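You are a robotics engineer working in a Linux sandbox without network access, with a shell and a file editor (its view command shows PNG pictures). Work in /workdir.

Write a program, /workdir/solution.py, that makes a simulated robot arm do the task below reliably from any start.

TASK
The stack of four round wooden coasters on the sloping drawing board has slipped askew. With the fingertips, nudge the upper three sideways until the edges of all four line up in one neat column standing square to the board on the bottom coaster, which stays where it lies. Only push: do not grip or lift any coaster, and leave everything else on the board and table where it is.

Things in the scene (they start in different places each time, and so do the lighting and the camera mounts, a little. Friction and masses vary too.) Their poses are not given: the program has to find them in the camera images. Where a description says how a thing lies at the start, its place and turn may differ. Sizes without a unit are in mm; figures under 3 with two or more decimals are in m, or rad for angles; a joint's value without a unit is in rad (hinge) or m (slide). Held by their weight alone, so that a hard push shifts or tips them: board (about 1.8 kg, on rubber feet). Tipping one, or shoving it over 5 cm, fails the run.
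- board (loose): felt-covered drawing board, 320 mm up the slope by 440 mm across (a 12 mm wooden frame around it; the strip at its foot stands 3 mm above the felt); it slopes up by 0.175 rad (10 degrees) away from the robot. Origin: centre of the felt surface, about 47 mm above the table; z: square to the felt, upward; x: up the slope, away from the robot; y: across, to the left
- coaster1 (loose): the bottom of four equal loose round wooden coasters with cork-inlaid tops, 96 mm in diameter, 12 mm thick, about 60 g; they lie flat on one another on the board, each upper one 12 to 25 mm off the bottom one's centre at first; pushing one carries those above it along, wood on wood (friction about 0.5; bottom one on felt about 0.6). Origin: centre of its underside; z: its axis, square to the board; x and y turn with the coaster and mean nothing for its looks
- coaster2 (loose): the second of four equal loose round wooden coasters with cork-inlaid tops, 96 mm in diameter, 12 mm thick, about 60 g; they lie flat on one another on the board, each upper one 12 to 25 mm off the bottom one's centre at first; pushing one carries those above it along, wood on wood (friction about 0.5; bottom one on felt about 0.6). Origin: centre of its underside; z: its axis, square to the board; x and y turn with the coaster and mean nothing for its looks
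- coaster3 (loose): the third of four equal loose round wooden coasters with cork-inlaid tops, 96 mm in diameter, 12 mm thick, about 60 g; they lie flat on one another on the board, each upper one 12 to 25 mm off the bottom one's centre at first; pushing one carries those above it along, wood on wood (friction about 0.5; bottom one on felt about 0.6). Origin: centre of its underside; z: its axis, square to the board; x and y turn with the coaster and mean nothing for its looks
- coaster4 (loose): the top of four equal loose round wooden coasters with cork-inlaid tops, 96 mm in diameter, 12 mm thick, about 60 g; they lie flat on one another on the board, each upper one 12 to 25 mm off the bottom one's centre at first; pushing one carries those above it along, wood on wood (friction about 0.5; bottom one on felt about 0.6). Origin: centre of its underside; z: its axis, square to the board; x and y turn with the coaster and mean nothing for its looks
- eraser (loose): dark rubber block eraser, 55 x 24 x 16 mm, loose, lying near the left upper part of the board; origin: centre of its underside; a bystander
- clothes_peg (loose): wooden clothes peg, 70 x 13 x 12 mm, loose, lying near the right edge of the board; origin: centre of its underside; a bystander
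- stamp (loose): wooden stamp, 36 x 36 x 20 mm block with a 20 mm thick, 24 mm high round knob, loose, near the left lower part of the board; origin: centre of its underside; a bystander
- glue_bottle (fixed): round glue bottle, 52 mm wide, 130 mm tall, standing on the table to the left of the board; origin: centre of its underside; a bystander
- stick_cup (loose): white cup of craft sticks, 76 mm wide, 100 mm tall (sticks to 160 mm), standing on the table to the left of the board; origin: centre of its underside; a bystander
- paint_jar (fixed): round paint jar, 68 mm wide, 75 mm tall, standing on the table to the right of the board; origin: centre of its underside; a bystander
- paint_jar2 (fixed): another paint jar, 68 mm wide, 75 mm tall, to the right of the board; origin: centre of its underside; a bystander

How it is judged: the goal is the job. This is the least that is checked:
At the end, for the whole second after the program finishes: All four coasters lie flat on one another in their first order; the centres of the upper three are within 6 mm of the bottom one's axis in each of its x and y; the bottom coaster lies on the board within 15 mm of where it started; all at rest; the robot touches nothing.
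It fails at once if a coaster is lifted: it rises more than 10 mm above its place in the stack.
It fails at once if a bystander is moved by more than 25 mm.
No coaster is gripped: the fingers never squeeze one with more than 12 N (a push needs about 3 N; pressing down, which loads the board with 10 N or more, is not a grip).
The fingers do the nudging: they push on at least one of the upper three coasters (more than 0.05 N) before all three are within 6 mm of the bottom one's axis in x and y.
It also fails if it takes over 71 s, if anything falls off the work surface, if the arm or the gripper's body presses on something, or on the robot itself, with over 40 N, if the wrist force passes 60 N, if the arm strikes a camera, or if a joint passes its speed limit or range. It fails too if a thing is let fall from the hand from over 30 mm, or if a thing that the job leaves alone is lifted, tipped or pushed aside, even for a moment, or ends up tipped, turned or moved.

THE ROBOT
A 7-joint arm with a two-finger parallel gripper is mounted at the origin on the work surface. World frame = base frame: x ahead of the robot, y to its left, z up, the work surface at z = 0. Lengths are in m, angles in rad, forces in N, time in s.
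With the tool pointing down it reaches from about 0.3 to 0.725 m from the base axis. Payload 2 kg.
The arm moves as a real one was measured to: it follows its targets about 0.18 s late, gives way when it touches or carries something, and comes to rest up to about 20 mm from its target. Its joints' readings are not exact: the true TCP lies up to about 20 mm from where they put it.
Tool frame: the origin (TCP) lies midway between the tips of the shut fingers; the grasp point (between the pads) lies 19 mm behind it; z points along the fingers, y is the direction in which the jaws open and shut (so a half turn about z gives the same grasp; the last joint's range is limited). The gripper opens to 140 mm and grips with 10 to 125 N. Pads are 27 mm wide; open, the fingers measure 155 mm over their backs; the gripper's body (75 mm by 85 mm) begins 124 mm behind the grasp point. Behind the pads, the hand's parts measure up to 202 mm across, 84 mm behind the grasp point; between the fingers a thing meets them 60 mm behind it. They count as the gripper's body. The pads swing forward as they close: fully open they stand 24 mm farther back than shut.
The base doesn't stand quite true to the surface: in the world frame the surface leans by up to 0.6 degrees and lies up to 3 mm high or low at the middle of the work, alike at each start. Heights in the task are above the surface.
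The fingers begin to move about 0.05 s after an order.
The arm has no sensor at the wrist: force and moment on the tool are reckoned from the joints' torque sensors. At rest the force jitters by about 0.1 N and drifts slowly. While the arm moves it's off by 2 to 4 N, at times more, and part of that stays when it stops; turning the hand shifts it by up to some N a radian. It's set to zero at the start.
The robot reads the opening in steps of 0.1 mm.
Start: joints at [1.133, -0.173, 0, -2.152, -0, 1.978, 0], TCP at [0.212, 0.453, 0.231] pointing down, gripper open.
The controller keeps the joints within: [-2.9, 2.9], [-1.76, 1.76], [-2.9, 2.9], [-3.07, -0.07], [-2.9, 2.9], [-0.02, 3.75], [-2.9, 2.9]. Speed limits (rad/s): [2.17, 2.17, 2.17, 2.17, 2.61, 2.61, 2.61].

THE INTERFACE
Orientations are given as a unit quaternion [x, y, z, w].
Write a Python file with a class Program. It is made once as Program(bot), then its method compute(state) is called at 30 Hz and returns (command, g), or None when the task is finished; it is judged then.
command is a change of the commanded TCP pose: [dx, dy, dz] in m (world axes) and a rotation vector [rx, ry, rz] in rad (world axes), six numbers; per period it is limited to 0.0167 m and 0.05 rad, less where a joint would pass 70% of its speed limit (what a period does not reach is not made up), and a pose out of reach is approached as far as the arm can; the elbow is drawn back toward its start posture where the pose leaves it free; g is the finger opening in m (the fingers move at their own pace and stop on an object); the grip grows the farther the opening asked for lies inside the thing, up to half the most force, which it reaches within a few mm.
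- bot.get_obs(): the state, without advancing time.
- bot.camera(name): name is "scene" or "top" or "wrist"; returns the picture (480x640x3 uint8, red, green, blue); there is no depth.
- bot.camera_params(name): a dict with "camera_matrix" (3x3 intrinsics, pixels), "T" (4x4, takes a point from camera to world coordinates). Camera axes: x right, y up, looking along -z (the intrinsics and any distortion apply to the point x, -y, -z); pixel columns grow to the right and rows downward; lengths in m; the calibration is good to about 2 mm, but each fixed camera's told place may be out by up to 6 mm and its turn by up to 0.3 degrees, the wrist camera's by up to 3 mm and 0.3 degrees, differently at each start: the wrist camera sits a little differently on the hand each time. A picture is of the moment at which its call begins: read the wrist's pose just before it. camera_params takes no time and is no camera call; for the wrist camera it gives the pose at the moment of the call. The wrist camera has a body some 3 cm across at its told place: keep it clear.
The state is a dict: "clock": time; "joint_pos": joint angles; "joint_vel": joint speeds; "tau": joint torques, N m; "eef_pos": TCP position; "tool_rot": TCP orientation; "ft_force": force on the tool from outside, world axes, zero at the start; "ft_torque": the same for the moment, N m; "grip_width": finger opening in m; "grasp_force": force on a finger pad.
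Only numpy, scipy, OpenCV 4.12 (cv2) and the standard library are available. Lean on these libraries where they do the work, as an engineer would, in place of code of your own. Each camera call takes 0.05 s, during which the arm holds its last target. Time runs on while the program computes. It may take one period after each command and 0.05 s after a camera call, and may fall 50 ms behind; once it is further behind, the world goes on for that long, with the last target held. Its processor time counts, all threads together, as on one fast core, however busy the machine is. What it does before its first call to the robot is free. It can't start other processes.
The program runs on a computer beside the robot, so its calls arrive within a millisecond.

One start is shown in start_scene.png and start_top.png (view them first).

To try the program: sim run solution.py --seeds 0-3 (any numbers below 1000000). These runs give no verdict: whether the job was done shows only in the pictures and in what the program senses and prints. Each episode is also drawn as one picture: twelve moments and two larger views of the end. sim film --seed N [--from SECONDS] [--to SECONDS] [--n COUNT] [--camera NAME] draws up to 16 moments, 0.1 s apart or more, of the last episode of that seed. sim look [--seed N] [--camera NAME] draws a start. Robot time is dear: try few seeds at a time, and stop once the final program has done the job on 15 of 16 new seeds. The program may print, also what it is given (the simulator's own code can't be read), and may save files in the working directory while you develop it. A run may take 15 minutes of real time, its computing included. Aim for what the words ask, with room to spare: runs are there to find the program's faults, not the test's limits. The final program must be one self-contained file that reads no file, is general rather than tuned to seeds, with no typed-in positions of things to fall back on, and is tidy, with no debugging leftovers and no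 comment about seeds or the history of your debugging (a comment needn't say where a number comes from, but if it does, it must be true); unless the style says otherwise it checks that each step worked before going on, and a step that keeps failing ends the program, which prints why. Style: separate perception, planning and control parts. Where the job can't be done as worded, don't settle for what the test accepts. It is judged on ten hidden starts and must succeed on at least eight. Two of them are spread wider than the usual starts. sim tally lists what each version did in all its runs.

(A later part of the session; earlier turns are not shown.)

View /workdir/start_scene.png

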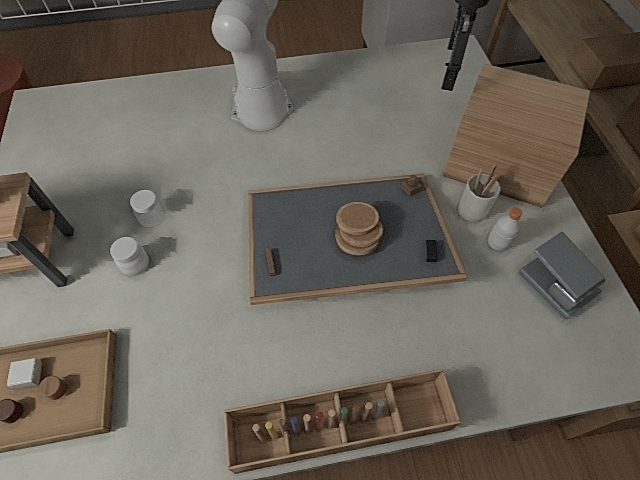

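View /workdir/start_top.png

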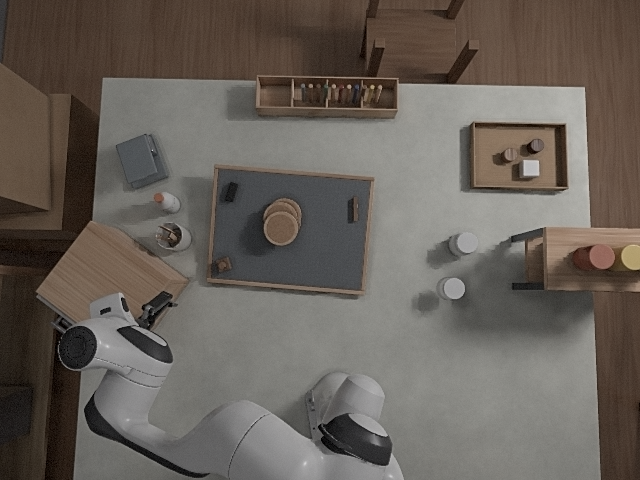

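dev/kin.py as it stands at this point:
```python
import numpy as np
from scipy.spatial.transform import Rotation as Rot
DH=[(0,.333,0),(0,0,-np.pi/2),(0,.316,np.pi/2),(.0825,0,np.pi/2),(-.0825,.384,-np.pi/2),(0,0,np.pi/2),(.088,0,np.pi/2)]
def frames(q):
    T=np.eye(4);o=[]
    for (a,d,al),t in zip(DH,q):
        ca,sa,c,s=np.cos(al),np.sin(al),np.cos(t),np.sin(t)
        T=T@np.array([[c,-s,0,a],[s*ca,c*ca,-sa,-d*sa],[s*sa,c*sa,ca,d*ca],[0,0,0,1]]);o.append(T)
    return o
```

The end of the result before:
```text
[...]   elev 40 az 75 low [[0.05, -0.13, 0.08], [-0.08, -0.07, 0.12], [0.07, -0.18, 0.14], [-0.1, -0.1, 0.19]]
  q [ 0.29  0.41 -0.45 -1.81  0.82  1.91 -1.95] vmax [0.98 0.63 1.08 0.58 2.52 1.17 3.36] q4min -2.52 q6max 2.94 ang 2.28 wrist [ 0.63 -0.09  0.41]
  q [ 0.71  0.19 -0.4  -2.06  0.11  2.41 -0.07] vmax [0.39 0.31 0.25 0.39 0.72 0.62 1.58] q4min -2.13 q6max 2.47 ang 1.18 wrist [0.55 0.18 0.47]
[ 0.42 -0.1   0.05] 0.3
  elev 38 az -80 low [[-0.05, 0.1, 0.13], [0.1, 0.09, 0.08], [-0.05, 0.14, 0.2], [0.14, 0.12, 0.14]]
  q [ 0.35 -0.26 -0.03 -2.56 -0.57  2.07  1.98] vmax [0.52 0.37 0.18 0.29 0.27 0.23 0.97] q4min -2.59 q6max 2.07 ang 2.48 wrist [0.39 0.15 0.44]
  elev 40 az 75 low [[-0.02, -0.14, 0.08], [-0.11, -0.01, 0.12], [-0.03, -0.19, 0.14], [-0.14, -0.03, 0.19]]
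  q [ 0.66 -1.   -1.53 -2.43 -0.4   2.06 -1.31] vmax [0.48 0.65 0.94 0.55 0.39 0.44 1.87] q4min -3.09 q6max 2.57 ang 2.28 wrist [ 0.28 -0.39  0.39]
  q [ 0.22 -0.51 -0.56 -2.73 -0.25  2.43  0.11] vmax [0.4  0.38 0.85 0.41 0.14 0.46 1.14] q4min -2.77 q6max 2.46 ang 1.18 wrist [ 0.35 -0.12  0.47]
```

```bash
cd /workdir; cat dev/common.py > dev/explore2.py; cat >> dev/explore2.py <<'E'
import pickle,time
from collections import deque
CAM=np.array([-.0707,-.0193,-.2239]); DT=1/30
class Program:
    def __init__(s,bot):
        s.bot=bot; s.gen=None; s.g=0.14; s.log=[]; s.shots=[]; s.I=np.zeros(6); s.gain=0
    def compute(s,st):
        s.st=st; p=st['eef_pos']; R=Rot.from_quat(st['tool_rot'])
        if s.gen is None:
            s.p=p.copy(); s.R=R; s.cp=p.copy(); s.cR=R; s.gen=s.run(); s.hist=deque([(s.p,s.R)]*3,maxlen=3); s.mp=p.copy(); s.mR=R
        if next(s.gen,1)==1:
            pickle.dump((s.log,s.shots,s.info),open('/workdir/data/e2_%d.pkl'%int(time.time()*1000),'wb')); return None
        hp,hR=s.hist[0]; s.hist.append((s.p,s.R)); k=0.3
        s.mp=s.mp+k*(hp-s.mp); s.mR=Rot.from_rotvec(k*(hR*s.mR.inv()).as_rotvec())*s.mR
        e=np.r_[s.mp-p,(s.mR*R.inv()).as_rotvec()]
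        lim=np.array([.004]*3+[.015]*3); ec=np.clip(e,-lim,lim)
        s.I=np.clip(s.I+s.gain*DT*np.array([8]*3+[4]*3)*ec,-6*lim,6*lim)
        u=s.I+1.0*ec
        cp=s.p+u[:3]; cR=Rot.from_rotvec(u[3:])*s.R
        c=np.r_[cp-s.cp,(cR*s.cR.inv()).as_rotvec()]; s.cp,s.cR=cp,cR
        s.log.append((st,s.p.copy(),s.R.as_quat(),s.g,e,u))
        return c,s.g
    def move(s,p,R,v=0.25,w=1.1,bump=0,gain=0.2):
        p0,R0=s.p,s.R; rv=(R*R0.inv()).as_rotvec(); s.gain=gain
        n=int(30*max(0.3,1.5*np.linalg.norm(p-p0)/v,1.5*np.linalg.norm(rv)/w))
        for i in range(1,n+1):
            u=i/n; u=u*u*(3-2*u)
            s.p=p0+u*(p-p0)+[0,0,bump*4*u*(1-u)]; s.R=Rot.from_rotvec(u*rv)*R0; yield
    def wait(s,t,gain=0):
        s.gain=gain
        for i in range(int(t*30)): yield
    def shot(s,n='wrist'):
        st=s.bot.get_obs(); pr=s.bot.camera_params(n); im=s.bot.camera(n); s.shots.append((n,st,pr,im))
        print(n,round(st['clock'],2),'err',np.round((st['eef_pos']-s.p)*1000,1),np.round(np.degrees((Rot.from_quat(st['tool_rot'])*s.R.inv()).as_rotvec()),2),st['grip_width'],np.round(st['ft_force'],1),np.round(st['joint_pos'],2))
        return View(im,pr)
    def run(s):
        v=s.shot('top'); s.shot('scene'); s.shot()
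        sc,yaw,o=find_board(v); B=board_rot(yaw); _,c=find_stack(v,o,B); n=B[:,2]; s.info=(o,yaw,c)
        rad=np.arctan2(c[1],c[0])
        tool=lambda a: Rot.from_matrix(B)*Rot.from_euler('ZX',[a+rad-yaw,np.pi])
        def view(side):
            R=Rot.from_euler('Z',rad)*Rot.from_euler('XZX',[side*.61,side*.85,np.pi])
            return c+.024*n-R.apply(CAM+.355*np.array([.33,.04,.94])),R
        yield from s.move(*view(-1),w=1.3,bump=.06); yield from s.wait(0.5); s.shot()
        yield from s.move(c+.085*n,tool(0)); yield from s.wait(1.2,1); s.shot()
        yield from s.move(*view(1)); yield from s.wait(0.5); s.shot()
        yield from s.move(c+.085*n,tool(0.8)); yield from s.wait(1.2,1); s.shot()
        yield from s.move(c+.06*n,s.R,v=.04,gain=1); yield from s.wait(1.0,1); s.shot()
        yield from s.move(s.p+.006*B[:,0],s.R,v=.02,gain=1); yield from s.wait(1.0,1); s.shot()
        yield from s.move(s.p+.014*n,s.R,v=.014,gain=1); yield from s.wait(1.0,1); s.shot()
        yield from s.move(s.p,tool(-0.8),gain=1); yield from s.wait(1.0,1); s.shot()
E
sim run dev/explore2.py --seeds 2-4
```

```text
seed 2: ran (20.53 s, 0.05 s of it while the program computed)
  peaks (forces smoothed over 0.04 s; joint_speed as a share of its limit): {'wrist_N': 3.05, 'joint_speed': 0.73}
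  printed:
    top 0.0 err [0. 0. 0.] [0. 0. 0.] 0.139932 [0. 0. 0.] [ 1.13 -0.17  0.   -2.15 -0.    1.98  0.  ]
    scene 0.05 err [ 0. -0.  0.] [ 0.  0. -0.] 0.139932 [-0.  0. -0.] [ 1.13 -0.17  0.   -2.15  0.    1.98  0.  ]
    wrist 0.1 err [0. 0. 0.] [ 0. -0. -0.] 0.139932 [ 0.  -0.  -0.2] [ 1.13 -0.17  0.   -2.15 -0.    1.98 -0.  ]
    wrist 3.27 err [ 1.2 -2.5 -2.1] [-0.39  0.17 -0.56] 0.139932 [-1.2 -1.4 -0.7] [ 0.65  0.11 -0.07 -2.13 -0.53  1.85  1.64]
    wrist 5.85 err [-0.5  4.4  0.4] [ 0.08 -0.15  0.23] 0.139932 [-1.1 -1.2  1.4] [ 0.38 -0.27 -0.3  -2.56 -0.2   2.47  0.18]
    wrist 7.8 err [ 4.9  3.7 -7.2] [-0.43  0.14 -0.92] 0.139932 [-0.7 -0.3 -2.4] [ 0.2   0.17 -0.7  -2.11  0.64  1.83 -1.7 ]
    wrist 9.95 err [ 2.7  0.5 -0. ] [-0.14 -0.22 -0.12] 0.139932 [-1.2 -1.2 -0.9] [ 0.1  -0.25 -0.02 -2.56 -0.09  2.48 -0.7 ]
    wrist 11.93 err [-0.2  0.4  0.9] [-0.   -0.21  0.06] 0.139932 [ 0.6 -1.5  1. ] [ 0.09 -0.2  -0.02 -2.58 -0.09  2.55 -0.7 ]
    wrist 13.42 err [ 0.5 -0.3 -2.1] [-0.01  0.19 -0.01] 0.139932 [-0.5 -2.2  0.5] [ 0.08 -0.17 -0.02 -2.55 -0.09  2.54 -0.71]
    wrist 15.97 err [0.3 0.2 0.5] [-0.01  0.06  0.01] 0.139932 [-0.1  0.3  0.8] [ 0.08 -0.21 -0.01 -2.55 -0.08  2.5  -0.71]
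    wrist 19.18 err [-0.6 -0.3  0.3] [ 0.26  0.31 -0.68] 0.139932 [-1.8  0.5 -1.1] [-0.06 -0.21  0.13 -2.54 -0.03  2.5   0.86]
seed 3: ran (20.34 s, 0.12 s of it while the program computed)
  peaks (forces smoothed over 0.04 s; joint_speed as a share of its limit): {'wrist_N': 3.05, 'joint_speed': 0.72}
  printed:
    top 0.0 err [0. 0. 0.] [0. 0. 0.] 0.139932 [0. 0. 0.] [ 1.13 -0.17 -0.   -2.15  0.    1.98  0.  ]
    scene 0.05 err [ 0. -0. -0.] [-0. -0.  0.] 0.139932 [-0.1 -0.   0.1] [ 1.13 -0.17  0.   -2.15  0.    1.98  0.  ]
    wrist 0.1 err [ 0. -0. -0.] [-0. -0. -0.] 0.139932 [-0.1 -0.  -0. ] [ 1.13 -0.17 -0.   -2.15 -0.    1.98  0.  ]
    wrist 3.14 err [ 0.2 -3.8 -1.9] [-0.4   0.17 -0.53] 0.139932 [ 0.  -2.9 -1.8] [ 0.66  0.   -0.01 -2.27 -0.52  1.86  1.7 ]
    wrist 5.72 err [0.7 4.5 2.1] [ 0.09 -0.28 -0.01] 0.139932 [ 2.  -0.8 -1.2] [ 0.44 -0.43 -0.37 -2.7  -0.26  2.47  0.2 ]
    wrist 7.64 err [ 3.2  0.5 -3.3] [-1.56  0.2  -2.2 ] 0.139932 [ 0.2 -1.9 -2.3] [ 1.11 -0.17 -1.58 -2.29  0.37  1.97 -1.53]
    wrist 9.76 err [-3.3 -4.1 -3. ] [ 1.66  0.36 -0.01] 0.139932 [-0.1 -1.7 -1.1] [ 0.35 -0.42 -0.33 -2.72 -0.17  2.48 -0.7 ]
    wrist 11.74 err [-0.7  1.3  0.3] [0.22 0.03 0.14] 0.139932 [-1.  -0.9 -3.1] [ 0.23 -0.34 -0.17 -2.72 -0.1   2.56 -0.72]
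    wrist 13.22 err [3.6 5.1 2.6] [ 0.35 -0.51  0.58] 0.139932 [-0.9 -0.4 -2. ] [ 0.18 -0.32 -0.11 -2.7  -0.06  2.57 -0.75]
    wrist 15.78 err [-1.7  0.8 -0.2] [0.35 0.2  0.12] 0.139932 [ 1.8 -1.7 -2.1] [ 0.13 -0.36 -0.06 -2.7  -0.03  2.52 -0.78]
    wrist 18.99 err [-2.1  1.4 -5. ] [ 0.17  0.05 -0.36] 0.139932 [-0.5 -2.3 -3.1] [-0.09 -0.35  0.18 -2.71  0.1   2.53  0.74]
seed 4: ran (20.93 s, 0.05 s of it while the program computed)
  peaks (forces smoothed over 0.04 s; joint_speed as a share of its limit): {'wrist_N': 2.88, 'joint_speed': 0.72}
  printed:
    top 0.0 err [0. 0. 0.] [0. 0. 0.] 0.139932 [0. 0. 0.] [ 1.13 -0.17  0.   -2.15  0.    1.98 -0.  ]
    scene 0.05 err [ 0. -0. -0.] [-0.  0. -0.] 0.139932 [-0. -0. -0.] [ 1.13 -0.17 -0.   -2.15  0.    1.98 -0.  ]
    wrist 0.1 err [ 0. -0. -0.] [-0.  0. -0.] 0.139932 [ 0.  -0.  -0.1] [ 1.13 -0.17 -0.   -2.15 -0.    1.98  0.  ]
    wrist 3.73 err [ 2.9 -2.3 -1.1] [-0.45  0.04 -0.45] 0.139932 [ 5.2  4.  -0.1] [ 0.61  0.31 -0.18 -1.86 -0.51  1.83  1.53]
    wrist 6.32 err [-0.4  4.8 -0.5] [ 0.03 -0.    0.75] 0.139932 [1.4 2.  0.4] [ 0.22 -0.02 -0.21 -2.3  -0.06  2.45  0.06]
    wrist 8.23 err [ 8.8  0.8 -3.1] [-0.01 -0.57 -1.31] 0.139932 [ 3.1  3.5 -1.8] [-0.28  0.34 -0.23 -1.83  0.64  1.8  -1.59]
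    wrist 10.38 err [-2.  -1.6 -1.7] [ 0.04 -0.15 -0.26] 0.139932 [-0.   1.4 -0.1] [-0.05 -0.03  0.04 -2.31 -0.05  2.46 -0.74]
    wrist 12.37 err [ 1.5 -0.   0.1] [-0.02 -0.06  0.18] 0.139932 [2.5 3.1 0.5] [-0.04  0.03  0.04 -2.31 -0.06  2.51 -0.74]
    wrist 13.85 err [4.4 1.7 1.5] [-0.03 -0.51  0.24] 0.139932 [ 2.2  2.9 -0.6] [-0.03  0.05  0.02 -2.28 -0.06  2.51 -0.74]
    wrist 16.37 err [-0.9 -0.2  0.5] [-0.03  0.1  -0.1 ] 0.139932 [ 0.2  0.7 -0.1] [-0.02  0.01  0.02 -2.29 -0.06  2.47 -0.74]
    wrist 19.58 err [-0.1  0.6 -0.1] [ 0.11  0.29 -0.54] 0.139932 [ 2.4  4.2 -0.3] [-0.01  0.02  0.   -2.28 -0.06  2.46  0.87]
seed 2 drawn, picture: /workdir/pics/film_6_2.png
seed 3 drawn, picture: /workdir/pics/film_6_3.png
seed 4 drawn, picture: /workdir/pics/film_6_4.png
3 run
```

```bash
cd /workdir; python3 -c "
import cv2,numpy as np,pickle,glob
rows=[]
for f in sorted(glob.glob('data/e2_*')):
  log,shots,info=pickle.load(open(f,'rb'))
  rows.append(np.hstack([shots[i][3][...,::-1] for i in (3,4,5)]))
cv2.imwrite('m.png',np.vstack(rows))"
cat > dev/t4.py <<'E'
import sys,glob,pickle; sys.path.insert(0,'dev')
from kin import *
np.set_printoptions(precision=3,suppress=True,linewidth=200)
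log,shots,info=pickle.load(open(sorted(glob.glob('data/e2_*'))[int(sys.argv[1])],'rb'))
for i in range(0,len(log),2):
    st,p,q,g,e,u=log[i]; F=frames(st['joint_pos'])
    if not 9.6<st['clock']<16.4: continue
    J=np.array([np.r_[np.cross(f[:3,2],st['eef_pos']-f[:3,3]),f[:3,2]] for f in F]).T; Ji=np.linalg.pinv(J)
    print('%.2f'%st['clock'],(e[:3]*1000).round(1),(Ji@e*1000).round(1),(Ji@u*1000).round(0),(st['joint_vel']*1000).round(0))
E
python3 dev/t4.py 2
```

View /workdir/m.png

View /workdir/pics/film_6_3.png

```text
9.62 [ 0.4 -1.9  3.8] [-0.9 -9.3 -4.9  0.1  4.8 -4.8 -8. ] [  6.   7. -30.  25.  25. -16. -91.] [ 7.  7. 24. -0.  1.  2. -1.]
9.68 [ 0.3 -2.1  3.7] [-1.1 -9.4 -5.2 -0.1  4.9 -4.8 -8.1] [  5.   2. -32.  26.  27. -21. -94.] [-1.  2.  0.  7. -1. -1.  1.]
9.75 [-0.1 -2.1  3.4] [-1.1 -9.3 -5.2 -0.8  4.9 -4.8 -8.1] [  4.  -2. -34.  27.  29. -24. -98.] [ 0. -3. -4. 16.  0. -2. -4.]
9.82 [-0.9 -1.9  2.5] [-0.8 -8.9 -4.9 -2.2  4.8 -4.8 -8. ] [   4.   -6.  -36.   25.   30.  -28. -102.] [ -3.  -9. -12.  25.   0.  -1.   1.]
9.88 [-1.9 -1.4  1.3] [-0.1 -7.8 -4.2 -3.5  4.7 -4.8 -7.9] [   5.   -9.  -37.   22.   32.  -30. -105.] [-10. -24. -17.  16.  -0.  -1.  -0.]
9.95 [-2.7 -0.5  0. ] [ 0.9 -5.7 -3.1 -4.1  4.6 -4.8 -7.8] [   6.  -10.  -38.   18.   33.  -32. -107.] [-15. -36. -15.  -2.   2.  -1.  -4.]
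10.07 [-3.5  1.  -1.9] [ 2.4 -1.9 -1.2 -4.1  4.8 -4.8 -5.6] [   8.   -9.  -36.   14.   34.  -32. -106.] [-14. -25.  -5.  -1.   3.   1. -21.]
10.13 [-3.7  1.4 -2.6] [ 2.6 -0.4 -0.6 -4.2  4.9 -4.5 -4.4] [  10.   -9.  -35.   10.   35.  -31. -105.] [ -2.  -9.  -2.   1.  -0.   0. -18.]
10.20 [-3.6  1.4 -3. ] [ 2.5  0.8 -0.5 -4.4  4.9 -3.  -3.5] [  10.  -10.  -34.    4.   36.  -28. -103.] [-2. -1.  0. -4.  4.  1. -9.]
10.27 [-2.7  1.4 -3.4] [ 2.3  3.1 -0.6 -3.7  4.6 -0.1 -3. ] [  11.   -7.  -34.    1.   37.  -23. -102.] [ -1.   2.   3. -36.   0.   1.   2.]
10.33 [-0.8  1.4 -3.3] [ 2.1  6.5 -0.6 -1.4  4.3  4.2 -2.8] [  11.   -2.  -33.    0.   37.  -15. -102.] [ -2.  -1.  -2. -64.  -1.  -2.   2.]
10.40 [ 2.2  1.5 -2.7] [ 1.9 10.8 -0.8  2.4  3.9  9.7 -2.5] [  12.    7.  -33.    5.   37.   -6. -101.] [  2.   2.  -3. -80.  -0.  -1.   1.]
10.47 [ 5.5  1.7 -2. ] [ 1.6 15.4 -0.9  6.5  3.4 16.  -2.2] [ 12.  15. -32.   8.  37.   6. -99.] [ -1.  20.  -1. -73.  -3.  11.  -0.]
10.53 [ 7.1  1.5 -1.8] [ 1.2 18.3 -1.   9.3  2.9 18.4 -1.9] [ 12.  20. -32.   8.  37.  15. -98.] [ -2.  66.  -1. -49.   3. 137.  -2.]
10.60 [ 6.   1.  -1.9] [ 0.7 17.8 -1.  10.2  2.4 13.2 -1.6] [ 12.  30. -32.  16.  38.  15. -99.] [  2. 122.   1. -21.   1. 232.  -1.]
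10.67 [ 3.7  0.2 -1.6] [ 0.2 14.4 -1.   9.9  1.9  4.6 -1.4] [  12.   40.  -33.   27.   41.    9. -101.] [  5. 161.  -2.  -4.  -1. 233.  -1.]
10.73 [ 1.9 -0.4 -0.5] [-0.3  8.8 -1.   8.7  1.5 -2.7 -1.1] [  12.   40.  -33.   30.   42.    2. -103.] [ -0. 181.  -3.  -1.   1. 194.   2.]
10.80 [ 1.4 -0.8  1.6] [-0.7  2.  -1.1  7.7  1.  -7.4 -0.8] [  11.   34.  -33.   33.   44.   -5. -105.] [ -0. 183.  -1.  -1.   2. 135.   0.]
10.87 [ 1.8 -1.   4.1] [-1.  -4.6 -1.1  6.7  0.6 -8.9 -0.5] [   9.   26.  -33.   36.   45.  -12. -107.] [ -2. 155.   1.   1.  -0.  77.   2.]
10.93 [ 2.5 -1.1  5.9] [-1.2 -9.5 -1.2  5.3  0.2 -8.1 -0.3] [   8.   23.  -33.   37.   45.  -10. -107.] [  1. 104.   1.  20.   0.  30.   2.]
11.00 [ 2.4 -1.1  6.2] [ -1.3 -11.6  -1.2   2.8  -0.   -5.7  -0.2] [   7.   20.  -33.   38.   45.  -10. -108.] [-3. 36.  1. 43.  2.  1. -0.]
11.07 [ 1.  -1.   4.7] [ -1.1 -11.2  -1.   -0.4  -0.1  -4.2  -0.1] [   7.   13.  -34.   38.   46.  -17. -110.] [-12.  -2.   2.  54.   2.   2.  -2.]
11.13 [-1.2 -0.6  2.5] [ -0.5 -10.5  -0.5  -4.5   0.   -3.5  -0.2] [   7.    8.  -34.   34.   47.  -21. -111.] [-18.  -1.  -0.  64.   1.   3.  -0.]
11.20 [-3.5 -0.2  0.5] [  0.1 -10.1   0.   -8.7   0.2  -3.1  -0.3] [   8.    3.  -33.   26.   48.  -22. -112.] [-19.  -1.  -3.  53.  -3.  -1.  -1.]
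11.27 [-5.   0.2 -0.9] [  0.7 -10.    0.5 -11.4   0.3  -2.9  -0.4] [   9.    1.  -33.   20.   48.  -22. -112.] [-14.   1.   1.  21.  -2.   0.  -2.]
11.33 [-5.2  0.4 -1.1] [  0.9  -9.9   0.7 -11.7   0.4  -2.8  -0.5] [   9.   -2.  -32.   15.   48.  -22. -112.] [-2. -1. -1. -0.  2.  2.  0.]
11.40 [-5.2  0.4 -1.1] [  0.9  -9.8   0.7 -11.7   0.4  -2.8  -0.5] [   9.   -7.  -32.    9.   48.  -22. -111.] [-1.  4. -3. -8. -1.  3.  1.]
11.47 [-5.   0.4 -1. ] [  0.9  -9.8   0.6 -11.5   0.4  -2.8  -0.5] [  10.  -11.  -31.    3.   48.  -22. -111.] [  3.  -3.   1. -10.   2.   0.   2.]
11.53 [-4.4  0.3 -0.5] [  0.8  -9.8   0.5 -10.4   0.4  -2.7  -0.5] [  10.  -18.  -31.   -3.   47.  -22. -110.] [ -1.  -0.   4. -26.  -1.   1.  -1.]
11.60 [-3.3  0.2  0.5] [ 0.5 -9.7  0.2 -8.3  0.5 -2.7 -0.6] [  10.  -25.  -31.   -8.   47.  -22. -110.] [  2.  -5.   6. -39.   1.  -2.   0.]
11.67 [-1.7 -0.   1.6] [ 0.2 -9.  -0.1 -5.2  0.6 -2.7 -0.6] [  10.  -29.  -31.   -8.   47.  -24. -110.] [  0. -22.  13. -58.   1.  -0.   1.]
11.73 [-0.1 -0.2  2.3] [-0.1 -6.7 -0.5 -1.3  0.7 -2.8 -0.7] [  10.  -30.  -32.   -5.   47.  -26. -110.] [ -2. -45.  11. -57.  -1.  -3.   1.]
11.80 [ 0.9 -0.3  2.1] [-0.3 -3.1 -0.7  2.   0.8 -2.8 -0.8] [  10.  -29.  -33.    0.   48.  -29. -110.] [  3. -63.   4. -45.  -0.  -1.  -3.]
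11.87 [ 1.  -0.4  0.9] [-0.3  1.1 -0.7  3.9  0.8 -2.8 -0.8] [  10.  -24.  -34.    4.   48.  -31. -111.] [ -1. -66.   2. -15.   2.   0.  -1.]
11.93 [ 0.2 -0.4 -0.9] [-0.3  5.  -0.7  4.1  0.8 -2.8 -0.8] [  10.  -19.  -34.    6.   48.  -31. -112.] [ -2. -56.   1.  -0.  -0.  -1.   0.]
12.05 [-0.7 -0.3 -2.9] [-0.   9.1 -0.5  4.1  0.9 -2.8 -0.8] [  11.  -11.  -35.    6.   48.  -30. -112.] [ -5. -12.  -1.   1.  -3.   2.   1.]
12.12 [-0.6 -0.1 -3. ] [ 0.2  9.6 -0.4  4.5  1.  -2.8 -1. ] [  11.   -7.  -35.    6.   48.  -28. -112.] [-4. -0.  1. -7. -2.  6.  2.]
12.18 [ 0.2 -0.  -2.7] [ 0.3 10.9 -0.4  6.6  1.1 -3.1 -1.4] [  11.   -1.  -35.    9.   49.  -27. -113.] [ -8.  -1.  -1. -11.   1.  -2.  -2.]
12.25 [ 1.4  0.  -2.2] [ 0.4 13.  -0.5 10.1  1.4 -3.7 -2.1] [  11.    6.  -35.   15.   49.  -27. -114.] [-3.  1.  1. -9. -0.  1. -2.]
12.32 [ 2.7  0.  -1.6] [ 0.4 15.2 -0.7 13.7  1.7 -4.4 -2.7] [  11.   15.  -36.   24.   50.  -27. -115.] [-8. 18. -1. -2. -1.  1. -6.]
12.38 [ 4.1  0.1 -0.7] [ 0.5 16.6 -0.8 17.4  2.1 -5.1 -2.8] [  11.   24.  -36.   34.   50.  -29. -116.] [-12.  28.   2.  -0.  -0.   1. -18.]
12.45 [5.5 0.3 0.5] [ 0.6 16.6 -0.7 20.2  2.5 -5.7 -2.5] [  11.   27.  -36.   41.   51.  -31. -116.] [-10.  47.  -0.  19.   0.  -2. -16.]
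12.52 [5.5 0.6 1.4] [ 0.8 14.  -0.5 19.4  2.8 -6.2 -2. ] [  11.   29.  -35.   48.   53.  -34. -116.] [-10.  72.  -1.  63.   0.  -2. -17.]
12.58 [4.  0.7 1.5] [ 1.   9.5 -0.2 15.1  2.9 -6.4 -1.6] [  11.   34.  -34.   56.   55.  -38. -116.] [-8. 82.  2. 93.  5. -6. -7.]
12.65 [1.6 0.7 0.9] [ 1.   4.5 -0.   8.8  2.5 -6.5 -1.3] [  11.   31.  -33.   54.   56.  -41. -117.] [ -2.  75.  -0. 110.  10.   2.  -5.]
12.72 [-1.2  0.4 -0. ] [ 0.8 -0.3  0.1  1.7  1.7 -6.6 -1. ] [  11.   26.  -32.   48.   56.  -43. -117.] [ -2.  73.   5. 107.  12.  -4.  -6.]
12.78 [-3.7  0.  -0.9] [ 0.5 -4.6  0.1 -4.6  0.9 -6.6 -0.7] [  11.   19.  -32.   38.   56.  -44. -117.] [ 1. 55.  6. 76.  8. -1. -5.]
12.85 [-4.7 -0.3 -1. ] [ 0.2 -7.2  0.  -7.6  0.5 -6.6 -0.7] [  10.   15.  -32.   33.   56.  -45. -117.] [ 4. 23. 10. 16.  3.  1. -0.]
12.92 [-4.4 -0.5 -0.5] [-0.  -8.  -0.3 -7.7  0.5 -6.  -0.8] [  10.    8.  -32.   26.   56.  -46. -117.] [ -1.   8.   8.  -0.   2. -20.   1.]
12.98 [-3.7 -0.6 -0.1] [-0.2 -8.2 -0.5 -7.7  0.6 -4.1 -0.8] [   9.    2.  -32.   20.   55.  -44. -117.] [  2.  -2.   7.  -3.  -1. -38.  -1.]
13.05 [-3.  -0.6  0.2] [-0.3 -8.2 -0.6 -7.6  0.6 -2.  -0.8] [   9.   -3.  -32.   15.   55.  -43. -117.] [ -1.  -1.  -1.  -1.   0. -26.  -0.]
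13.12 [-2.5 -0.4  0.5] [-0.2 -8.2 -0.5 -7.2  0.6 -1.1 -0.8] [   9.   -7.  -32.   11.   55.  -42. -117.] [ -4.   1.   1. -11.  -0.   2.   3.]
13.18 [-1.9 -0.2  1. ] [ 0.  -8.2 -0.3 -6.1  0.6 -1.1 -0.8] [   9.  -11.  -32.    9.   55.  -43. -117.] [ -6.  -3.   3. -21.   6.   1.  -6.]
13.25 [-1.2  0.1  1.6] [ 0.3 -8.2  0.  -4.8  0.5 -1.1 -0.4] [   9.  -15.  -32.    8.   55.  -45. -117.] [ -9.  -0.   2. -18.   5.   2.  -9.]
13.32 [-0.7  0.4  2.1] [ 0.4 -8.2  0.4 -3.9  0.3 -1.1  0.1] [  10.  -19.  -31.    8.   55.  -46. -116.] [ -5.   3.  -3. -10.   4.  -1. -12.]
13.38 [-0.5  0.4  2.2] [ 0.4 -8.1  0.5 -3.5 -0.  -1.1  0.5] [  10.  -23.  -31.    8.   54.  -49. -116.] [-3. -7.  4. -2.  5.  3. -4.]
13.50 [-0.9 -0.1  1.3] [-0.1 -6.1  0.2 -3.5 -0.4 -1.1  0.5] [  10.  -24.  -31.    7.   54.  -50. -116.] [  2. -29.   8.   1.   9.   4.   0.]
13.57 [-1.3 -0.5  0.2] [-0.4 -4.  -0.2 -3.5 -0.6 -1.   0.4] [   9.  -24.  -32.    5.   54.  -51. -116.] [ -0. -36.  12.  -1.   2. -10.   2.]
13.63 [-1.4 -0.7 -0.7] [-0.7 -1.8 -0.4 -3.4 -0.6  0.   0.3] [   9.  -24.  -33.    3.   54.  -49. -116.] [ -2. -33.   5.  -7.   1. -24.  -0.]
13.70 [-1.  -0.6 -1. ] [-0.6 -0.  -0.4 -2.6 -0.5  1.4  0.3] [   9.  -22.  -33.    2.   53.  -47. -116.] [ -6. -33.   0. -17.   2. -30.  -0.]
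13.77 [-0.2 -0.2 -0.8] [-0.3  1.1 -0.2 -1.1 -0.4  1.8  0.2] [   9.  -21.  -33.    2.   53.  -45. -116.] [-11. -21.  -1. -27.   1.  -8.   0.]
13.83 [ 0.5  0.2 -0. ] [ 0.2  1.2  0.3  1.  -0.1  0.7  0.1] [  10.  -20.  -33.    5.   53.  -46. -116.] [-11. -13.   1. -25.   2.  -2.  -6.]
13.90 [1.1 0.7 0.9] [ 0.6  0.6  0.7  2.7  0.1 -0.7  0.3] [  10.  -20.  -32.    8.   53.  -48. -115.] [ -7.  -6.  -0. -12.  -1.   1.  -7.]
13.97 [1.1 0.8 1.5] [ 0.8 -0.7  0.8  3.3  0.3 -2.5  0.5] [  11.  -21.  -32.   11.   53.  -51. -114.] [-1. -3.  1.  3. -1. -0. -2.]
14.03 [0.8 0.6 1.9] [ 0.6 -1.7  0.7  3.6  0.4 -4.5  0.4] [  11.  -23.  -32.   13.   53.  -56. -114.] [ -1. -20.  15.   2.   7.  -3.   1.]
14.10 [0.6 0.1 1.9] [ 0.2 -1.7  0.3  3.9  0.3 -5.7  0.1] [  11.  -24.  -32.   16.   53.  -60. -114.] [  1. -32.  20.  -0.   7. -29.  -0.]
14.17 [ 0.8 -0.4  1.5] [-0.3 -0.5 -0.3  4.3  0.  -5.2 -0.1] [  11.  -23.  -33.   18.   53.  -62. -115.] [  1. -58.  21.   0.   8. -60.  -1.]
14.23 [ 1.2 -0.7  0.9] [-0.7  1.8 -0.6  4.7 -0.1 -3.1 -0.4] [  10.  -20.  -34.   21.   52.  -62. -115.] [ -0. -73.   8.  -0.   7. -76.   1.]
14.30 [ 1.5 -0.6  0. ] [-0.7  4.6 -0.7  5.1 -0.2 -0.7 -0.6] [  10.  -15.  -35.   24.   52.  -60. -115.] [ -2. -74.  -1.   0.   1. -69.  -1.]
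14.37 [ 1.7 -0.3 -0.8] [-0.4  7.1 -0.5  5.5 -0.   0.6 -0.7] [  10.   -9.  -35.   28.   51.  -59. -115.] [ -9. -64.  -0.  -3.   2. -49.  -1.]
14.43 [ 1.5  0.1 -1.3] [ 0.1  8.4 -0.1  5.9  0.2  0.4 -0.6] [  11.   -4.  -35.   31.   51.  -58. -115.] [-10. -44.  -4.   1.   2. -26.  -8.]
14.50 [ 1.2  0.5 -1.3] [ 0.5  8.1  0.4  6.   0.4 -1.  -0. ] [  11.    0.  -35.   33.   51.  -58. -114.] [ -7. -12.   1.  10.   3. -15. -15.]
14.57 [ 0.9  0.7 -0.8] [ 0.7  6.2  0.7  5.5  0.5 -2.3  0.5] [  12.    1.  -34.   35.   51.  -60. -113.] [ -5.  -1.  -0.  10.   4. -21.  -7.]
14.63 [ 0.8  0.7 -0.2] [ 0.7  4.2  0.8  4.9  0.5 -2.9  0.7] [  12.    1.  -33.   36.   51.  -61. -112.] [  1.  -1.   3.  19.   4. -32.  -3.]
14.70 [0.7 0.5 0.3] [ 0.5  2.5  0.6  4.   0.5 -2.7  0.5] [  12.    1.  -33.   37.   51.  -61. -111.] [ -0.   1.  14.  25.   8. -38.   5.]
14.77 [0.5 0.2 0.5] [ 0.2  0.8  0.2  2.5  0.4 -2.1  0.2] [  12.    0.  -33.   37.   51.  -62. -111.] [  1.   2.  17.  30.   7. -39.   4.]
14.83 [ 0.1 -0.2  0.4] [-0.2 -0.6 -0.3  0.7  0.2 -1.4  0. ] [  11.   -1.  -34.   36.   50.  -62. -111.] [  1.   0.  13.  31.   9. -32.   4.]
14.90 [-0.5 -0.5  0.2] [-0.5 -1.7 -0.5 -1.1  0.  -0.7 -0.1] [  11.   -3.  -34.   34.   50.  -61. -112.] [  1.   0.   5.  31.   7. -29.   0.]
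14.97 [-0.9 -0.6 -0. ] [-0.5 -2.6 -0.5 -2.6 -0.1 -0.2 -0.2] [  10.   -5.  -34.   31.   50.  -61. -112.] [ -3.  -4.   4.  18.   6. -17.  -1.]
15.03 [-1.1 -0.5 -0.1] [-0.4 -3.1 -0.4 -3.4 -0.2  0.2 -0.3] [  10.   -7.  -34.   28.   50.  -60. -112.] [-4. -3. -1.  7.  5. -9.  3.]
15.10 [-1.  -0.3  0.1] [-0.2 -3.3 -0.3 -3.4 -0.2  0.5 -0.3] [  10.   -9.  -34.   27.   49.  -60. -113.] [ -6.  -0.   2.  -3.   3. -10.  -0.]
15.17 [-0.8 -0.   0.2] [ 0.  -3.3 -0.1 -3.3 -0.1  1.  -0.4] [  10.  -11.  -34.   25.   49.  -59. -113.] [ -8.  -0.   0.  -1.   5. -11.   3.]
15.23 [-0.6  0.2  0.2] [ 0.2 -3.1  0.1 -3.3 -0.   1.5 -0.3] [  11.  -12.  -34.   24.   49.  -59. -113.] [-3. -7. -0. -0. -0. -5. -3.]
15.30 [-0.6  0.2 -0. ] [ 0.3 -2.7  0.2 -3.3  0.   1.8 -0.1] [  11.  -13.  -34.   23.   49.  -58. -112.] [  3. -12.  -1.   2.  -0.  -3.  -5.]
15.37 [-0.7  0.2 -0.3] [ 0.3 -2.1  0.2 -3.3  0.   1.9  0.1] [  11.  -13.  -34.   21.   49.  -57. -112.] [-3. -9.  1.  2.  1. -2. -1.]
15.43 [-0.8  0.2 -0.6] [ 0.2 -1.4  0.2 -3.3 -0.   2.1  0.2] [  11.  -13.  -34.   20.   49.  -56. -111.] [ -3. -12.  -2.  -1.   2.  -3.  -1.]
15.50 [-0.8  0.2 -0.8] [ 0.2 -1.   0.2 -3.3 -0.1  2.4  0.2] [  11.  -13.  -33.   18.   49.  -54. -111.] [-0. -7.  3. -2. -0. -4.  2.]
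15.57 [-0.7  0.1 -0.8] [ 0.1 -0.8  0.1 -3.3 -0.1  2.7  0.2] [  11.  -14.  -33.   16.   49.  -53. -111.] [ 1.  1.  5. -2.  1. -2.  3.]
15.63 [-0.7 -0.  -0.8] [-0.  -0.8 -0.  -3.3 -0.2  2.8  0.2] [  11.  -14.  -34.   14.   49.  -51. -111.] [ 1.  0.  2. -2. -1.  0. -3.]
15.70 [-0.6 -0.1 -0.8] [-0.2 -0.8 -0.1 -3.3 -0.2  2.9  0.1] [  11.  -14.  -34.   13.   49.  -50. -111.] [-1. -0. -0. -0.  3. -2.  0.]
15.77 [-0.6 -0.2 -0.8] [-0.2 -0.8 -0.2 -3.3 -0.2  2.9  0.1] [  10.  -15.  -34.   11.   48.  -48. -111.] [-3.  1.  2.  0.  2. -1.  0.]
15.83 [-0.6 -0.2 -0.8] [-0.2 -0.8 -0.2 -3.3 -0.2  2.9  0.1] [  10.  -15.  -34.    9.   48.  -47. -111.] [-2. -0.  1.  0.  2.  1.  1.]
15.90 [-0.6 -0.2 -0.7] [-0.2 -0.8 -0.2 -3.2 -0.2  2.9  0.1] [  10.  -15.  -34.    8.   48.  -46. -111.] [-1. -2.  3. -5.  0.  0. -2.]
15.97 [-0.3 -0.2 -0.5] [-0.2 -0.8 -0.2 -2.7 -0.3  2.9  0.1] [  10.  -16.  -34.    7.   48.  -44. -111.] [  6.   3.  -1. -11.   1.  -1.  -2.]
16.08 [ 0.4 -0.   0.2] [-0.1 -0.8 -0.1 -1.3 -0.2  2.9  0.1] [  10.  -16.  -34.    8.   48.  -44. -110.] [ 2.  1. -2. -9. -1.  3. -1.]
16.15 [0.8 0.1 0.5] [-0.2 -0.8  0.2 -0.7 -0.2  2.9  1.6] [  10.  -15.  -34.   10.   48.  -43. -109.] [-6.  2.  1. -8.  1.  3. -1.]
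16.22 [0.8 0.1 0.5] [-0.9 -0.8  1.2 -0.6 -0.6  2.9  7.8] [   9.  -15.  -32.   10.   47.  -43. -101.] [-8.  3.  5.  1. 23. -2.  0.]
16.28 [0.9 0.1 0.6] [-2.4 -0.8  3.4 -0.6 -2.1  3.  20.1] [  7. -15. -30.  11.  46. -43. -87.] [-32.  -1.  15.  -0.  52.   1.   1.]
16.35 [0.9 0.2 0.6] [-4.  -0.8  6.1 -0.7 -4.2  3.1 34.1] [  7. -15. -29.  11.  45. -41. -83.] [-60.  -1.  41.   3.  45.   1. 192.]
```

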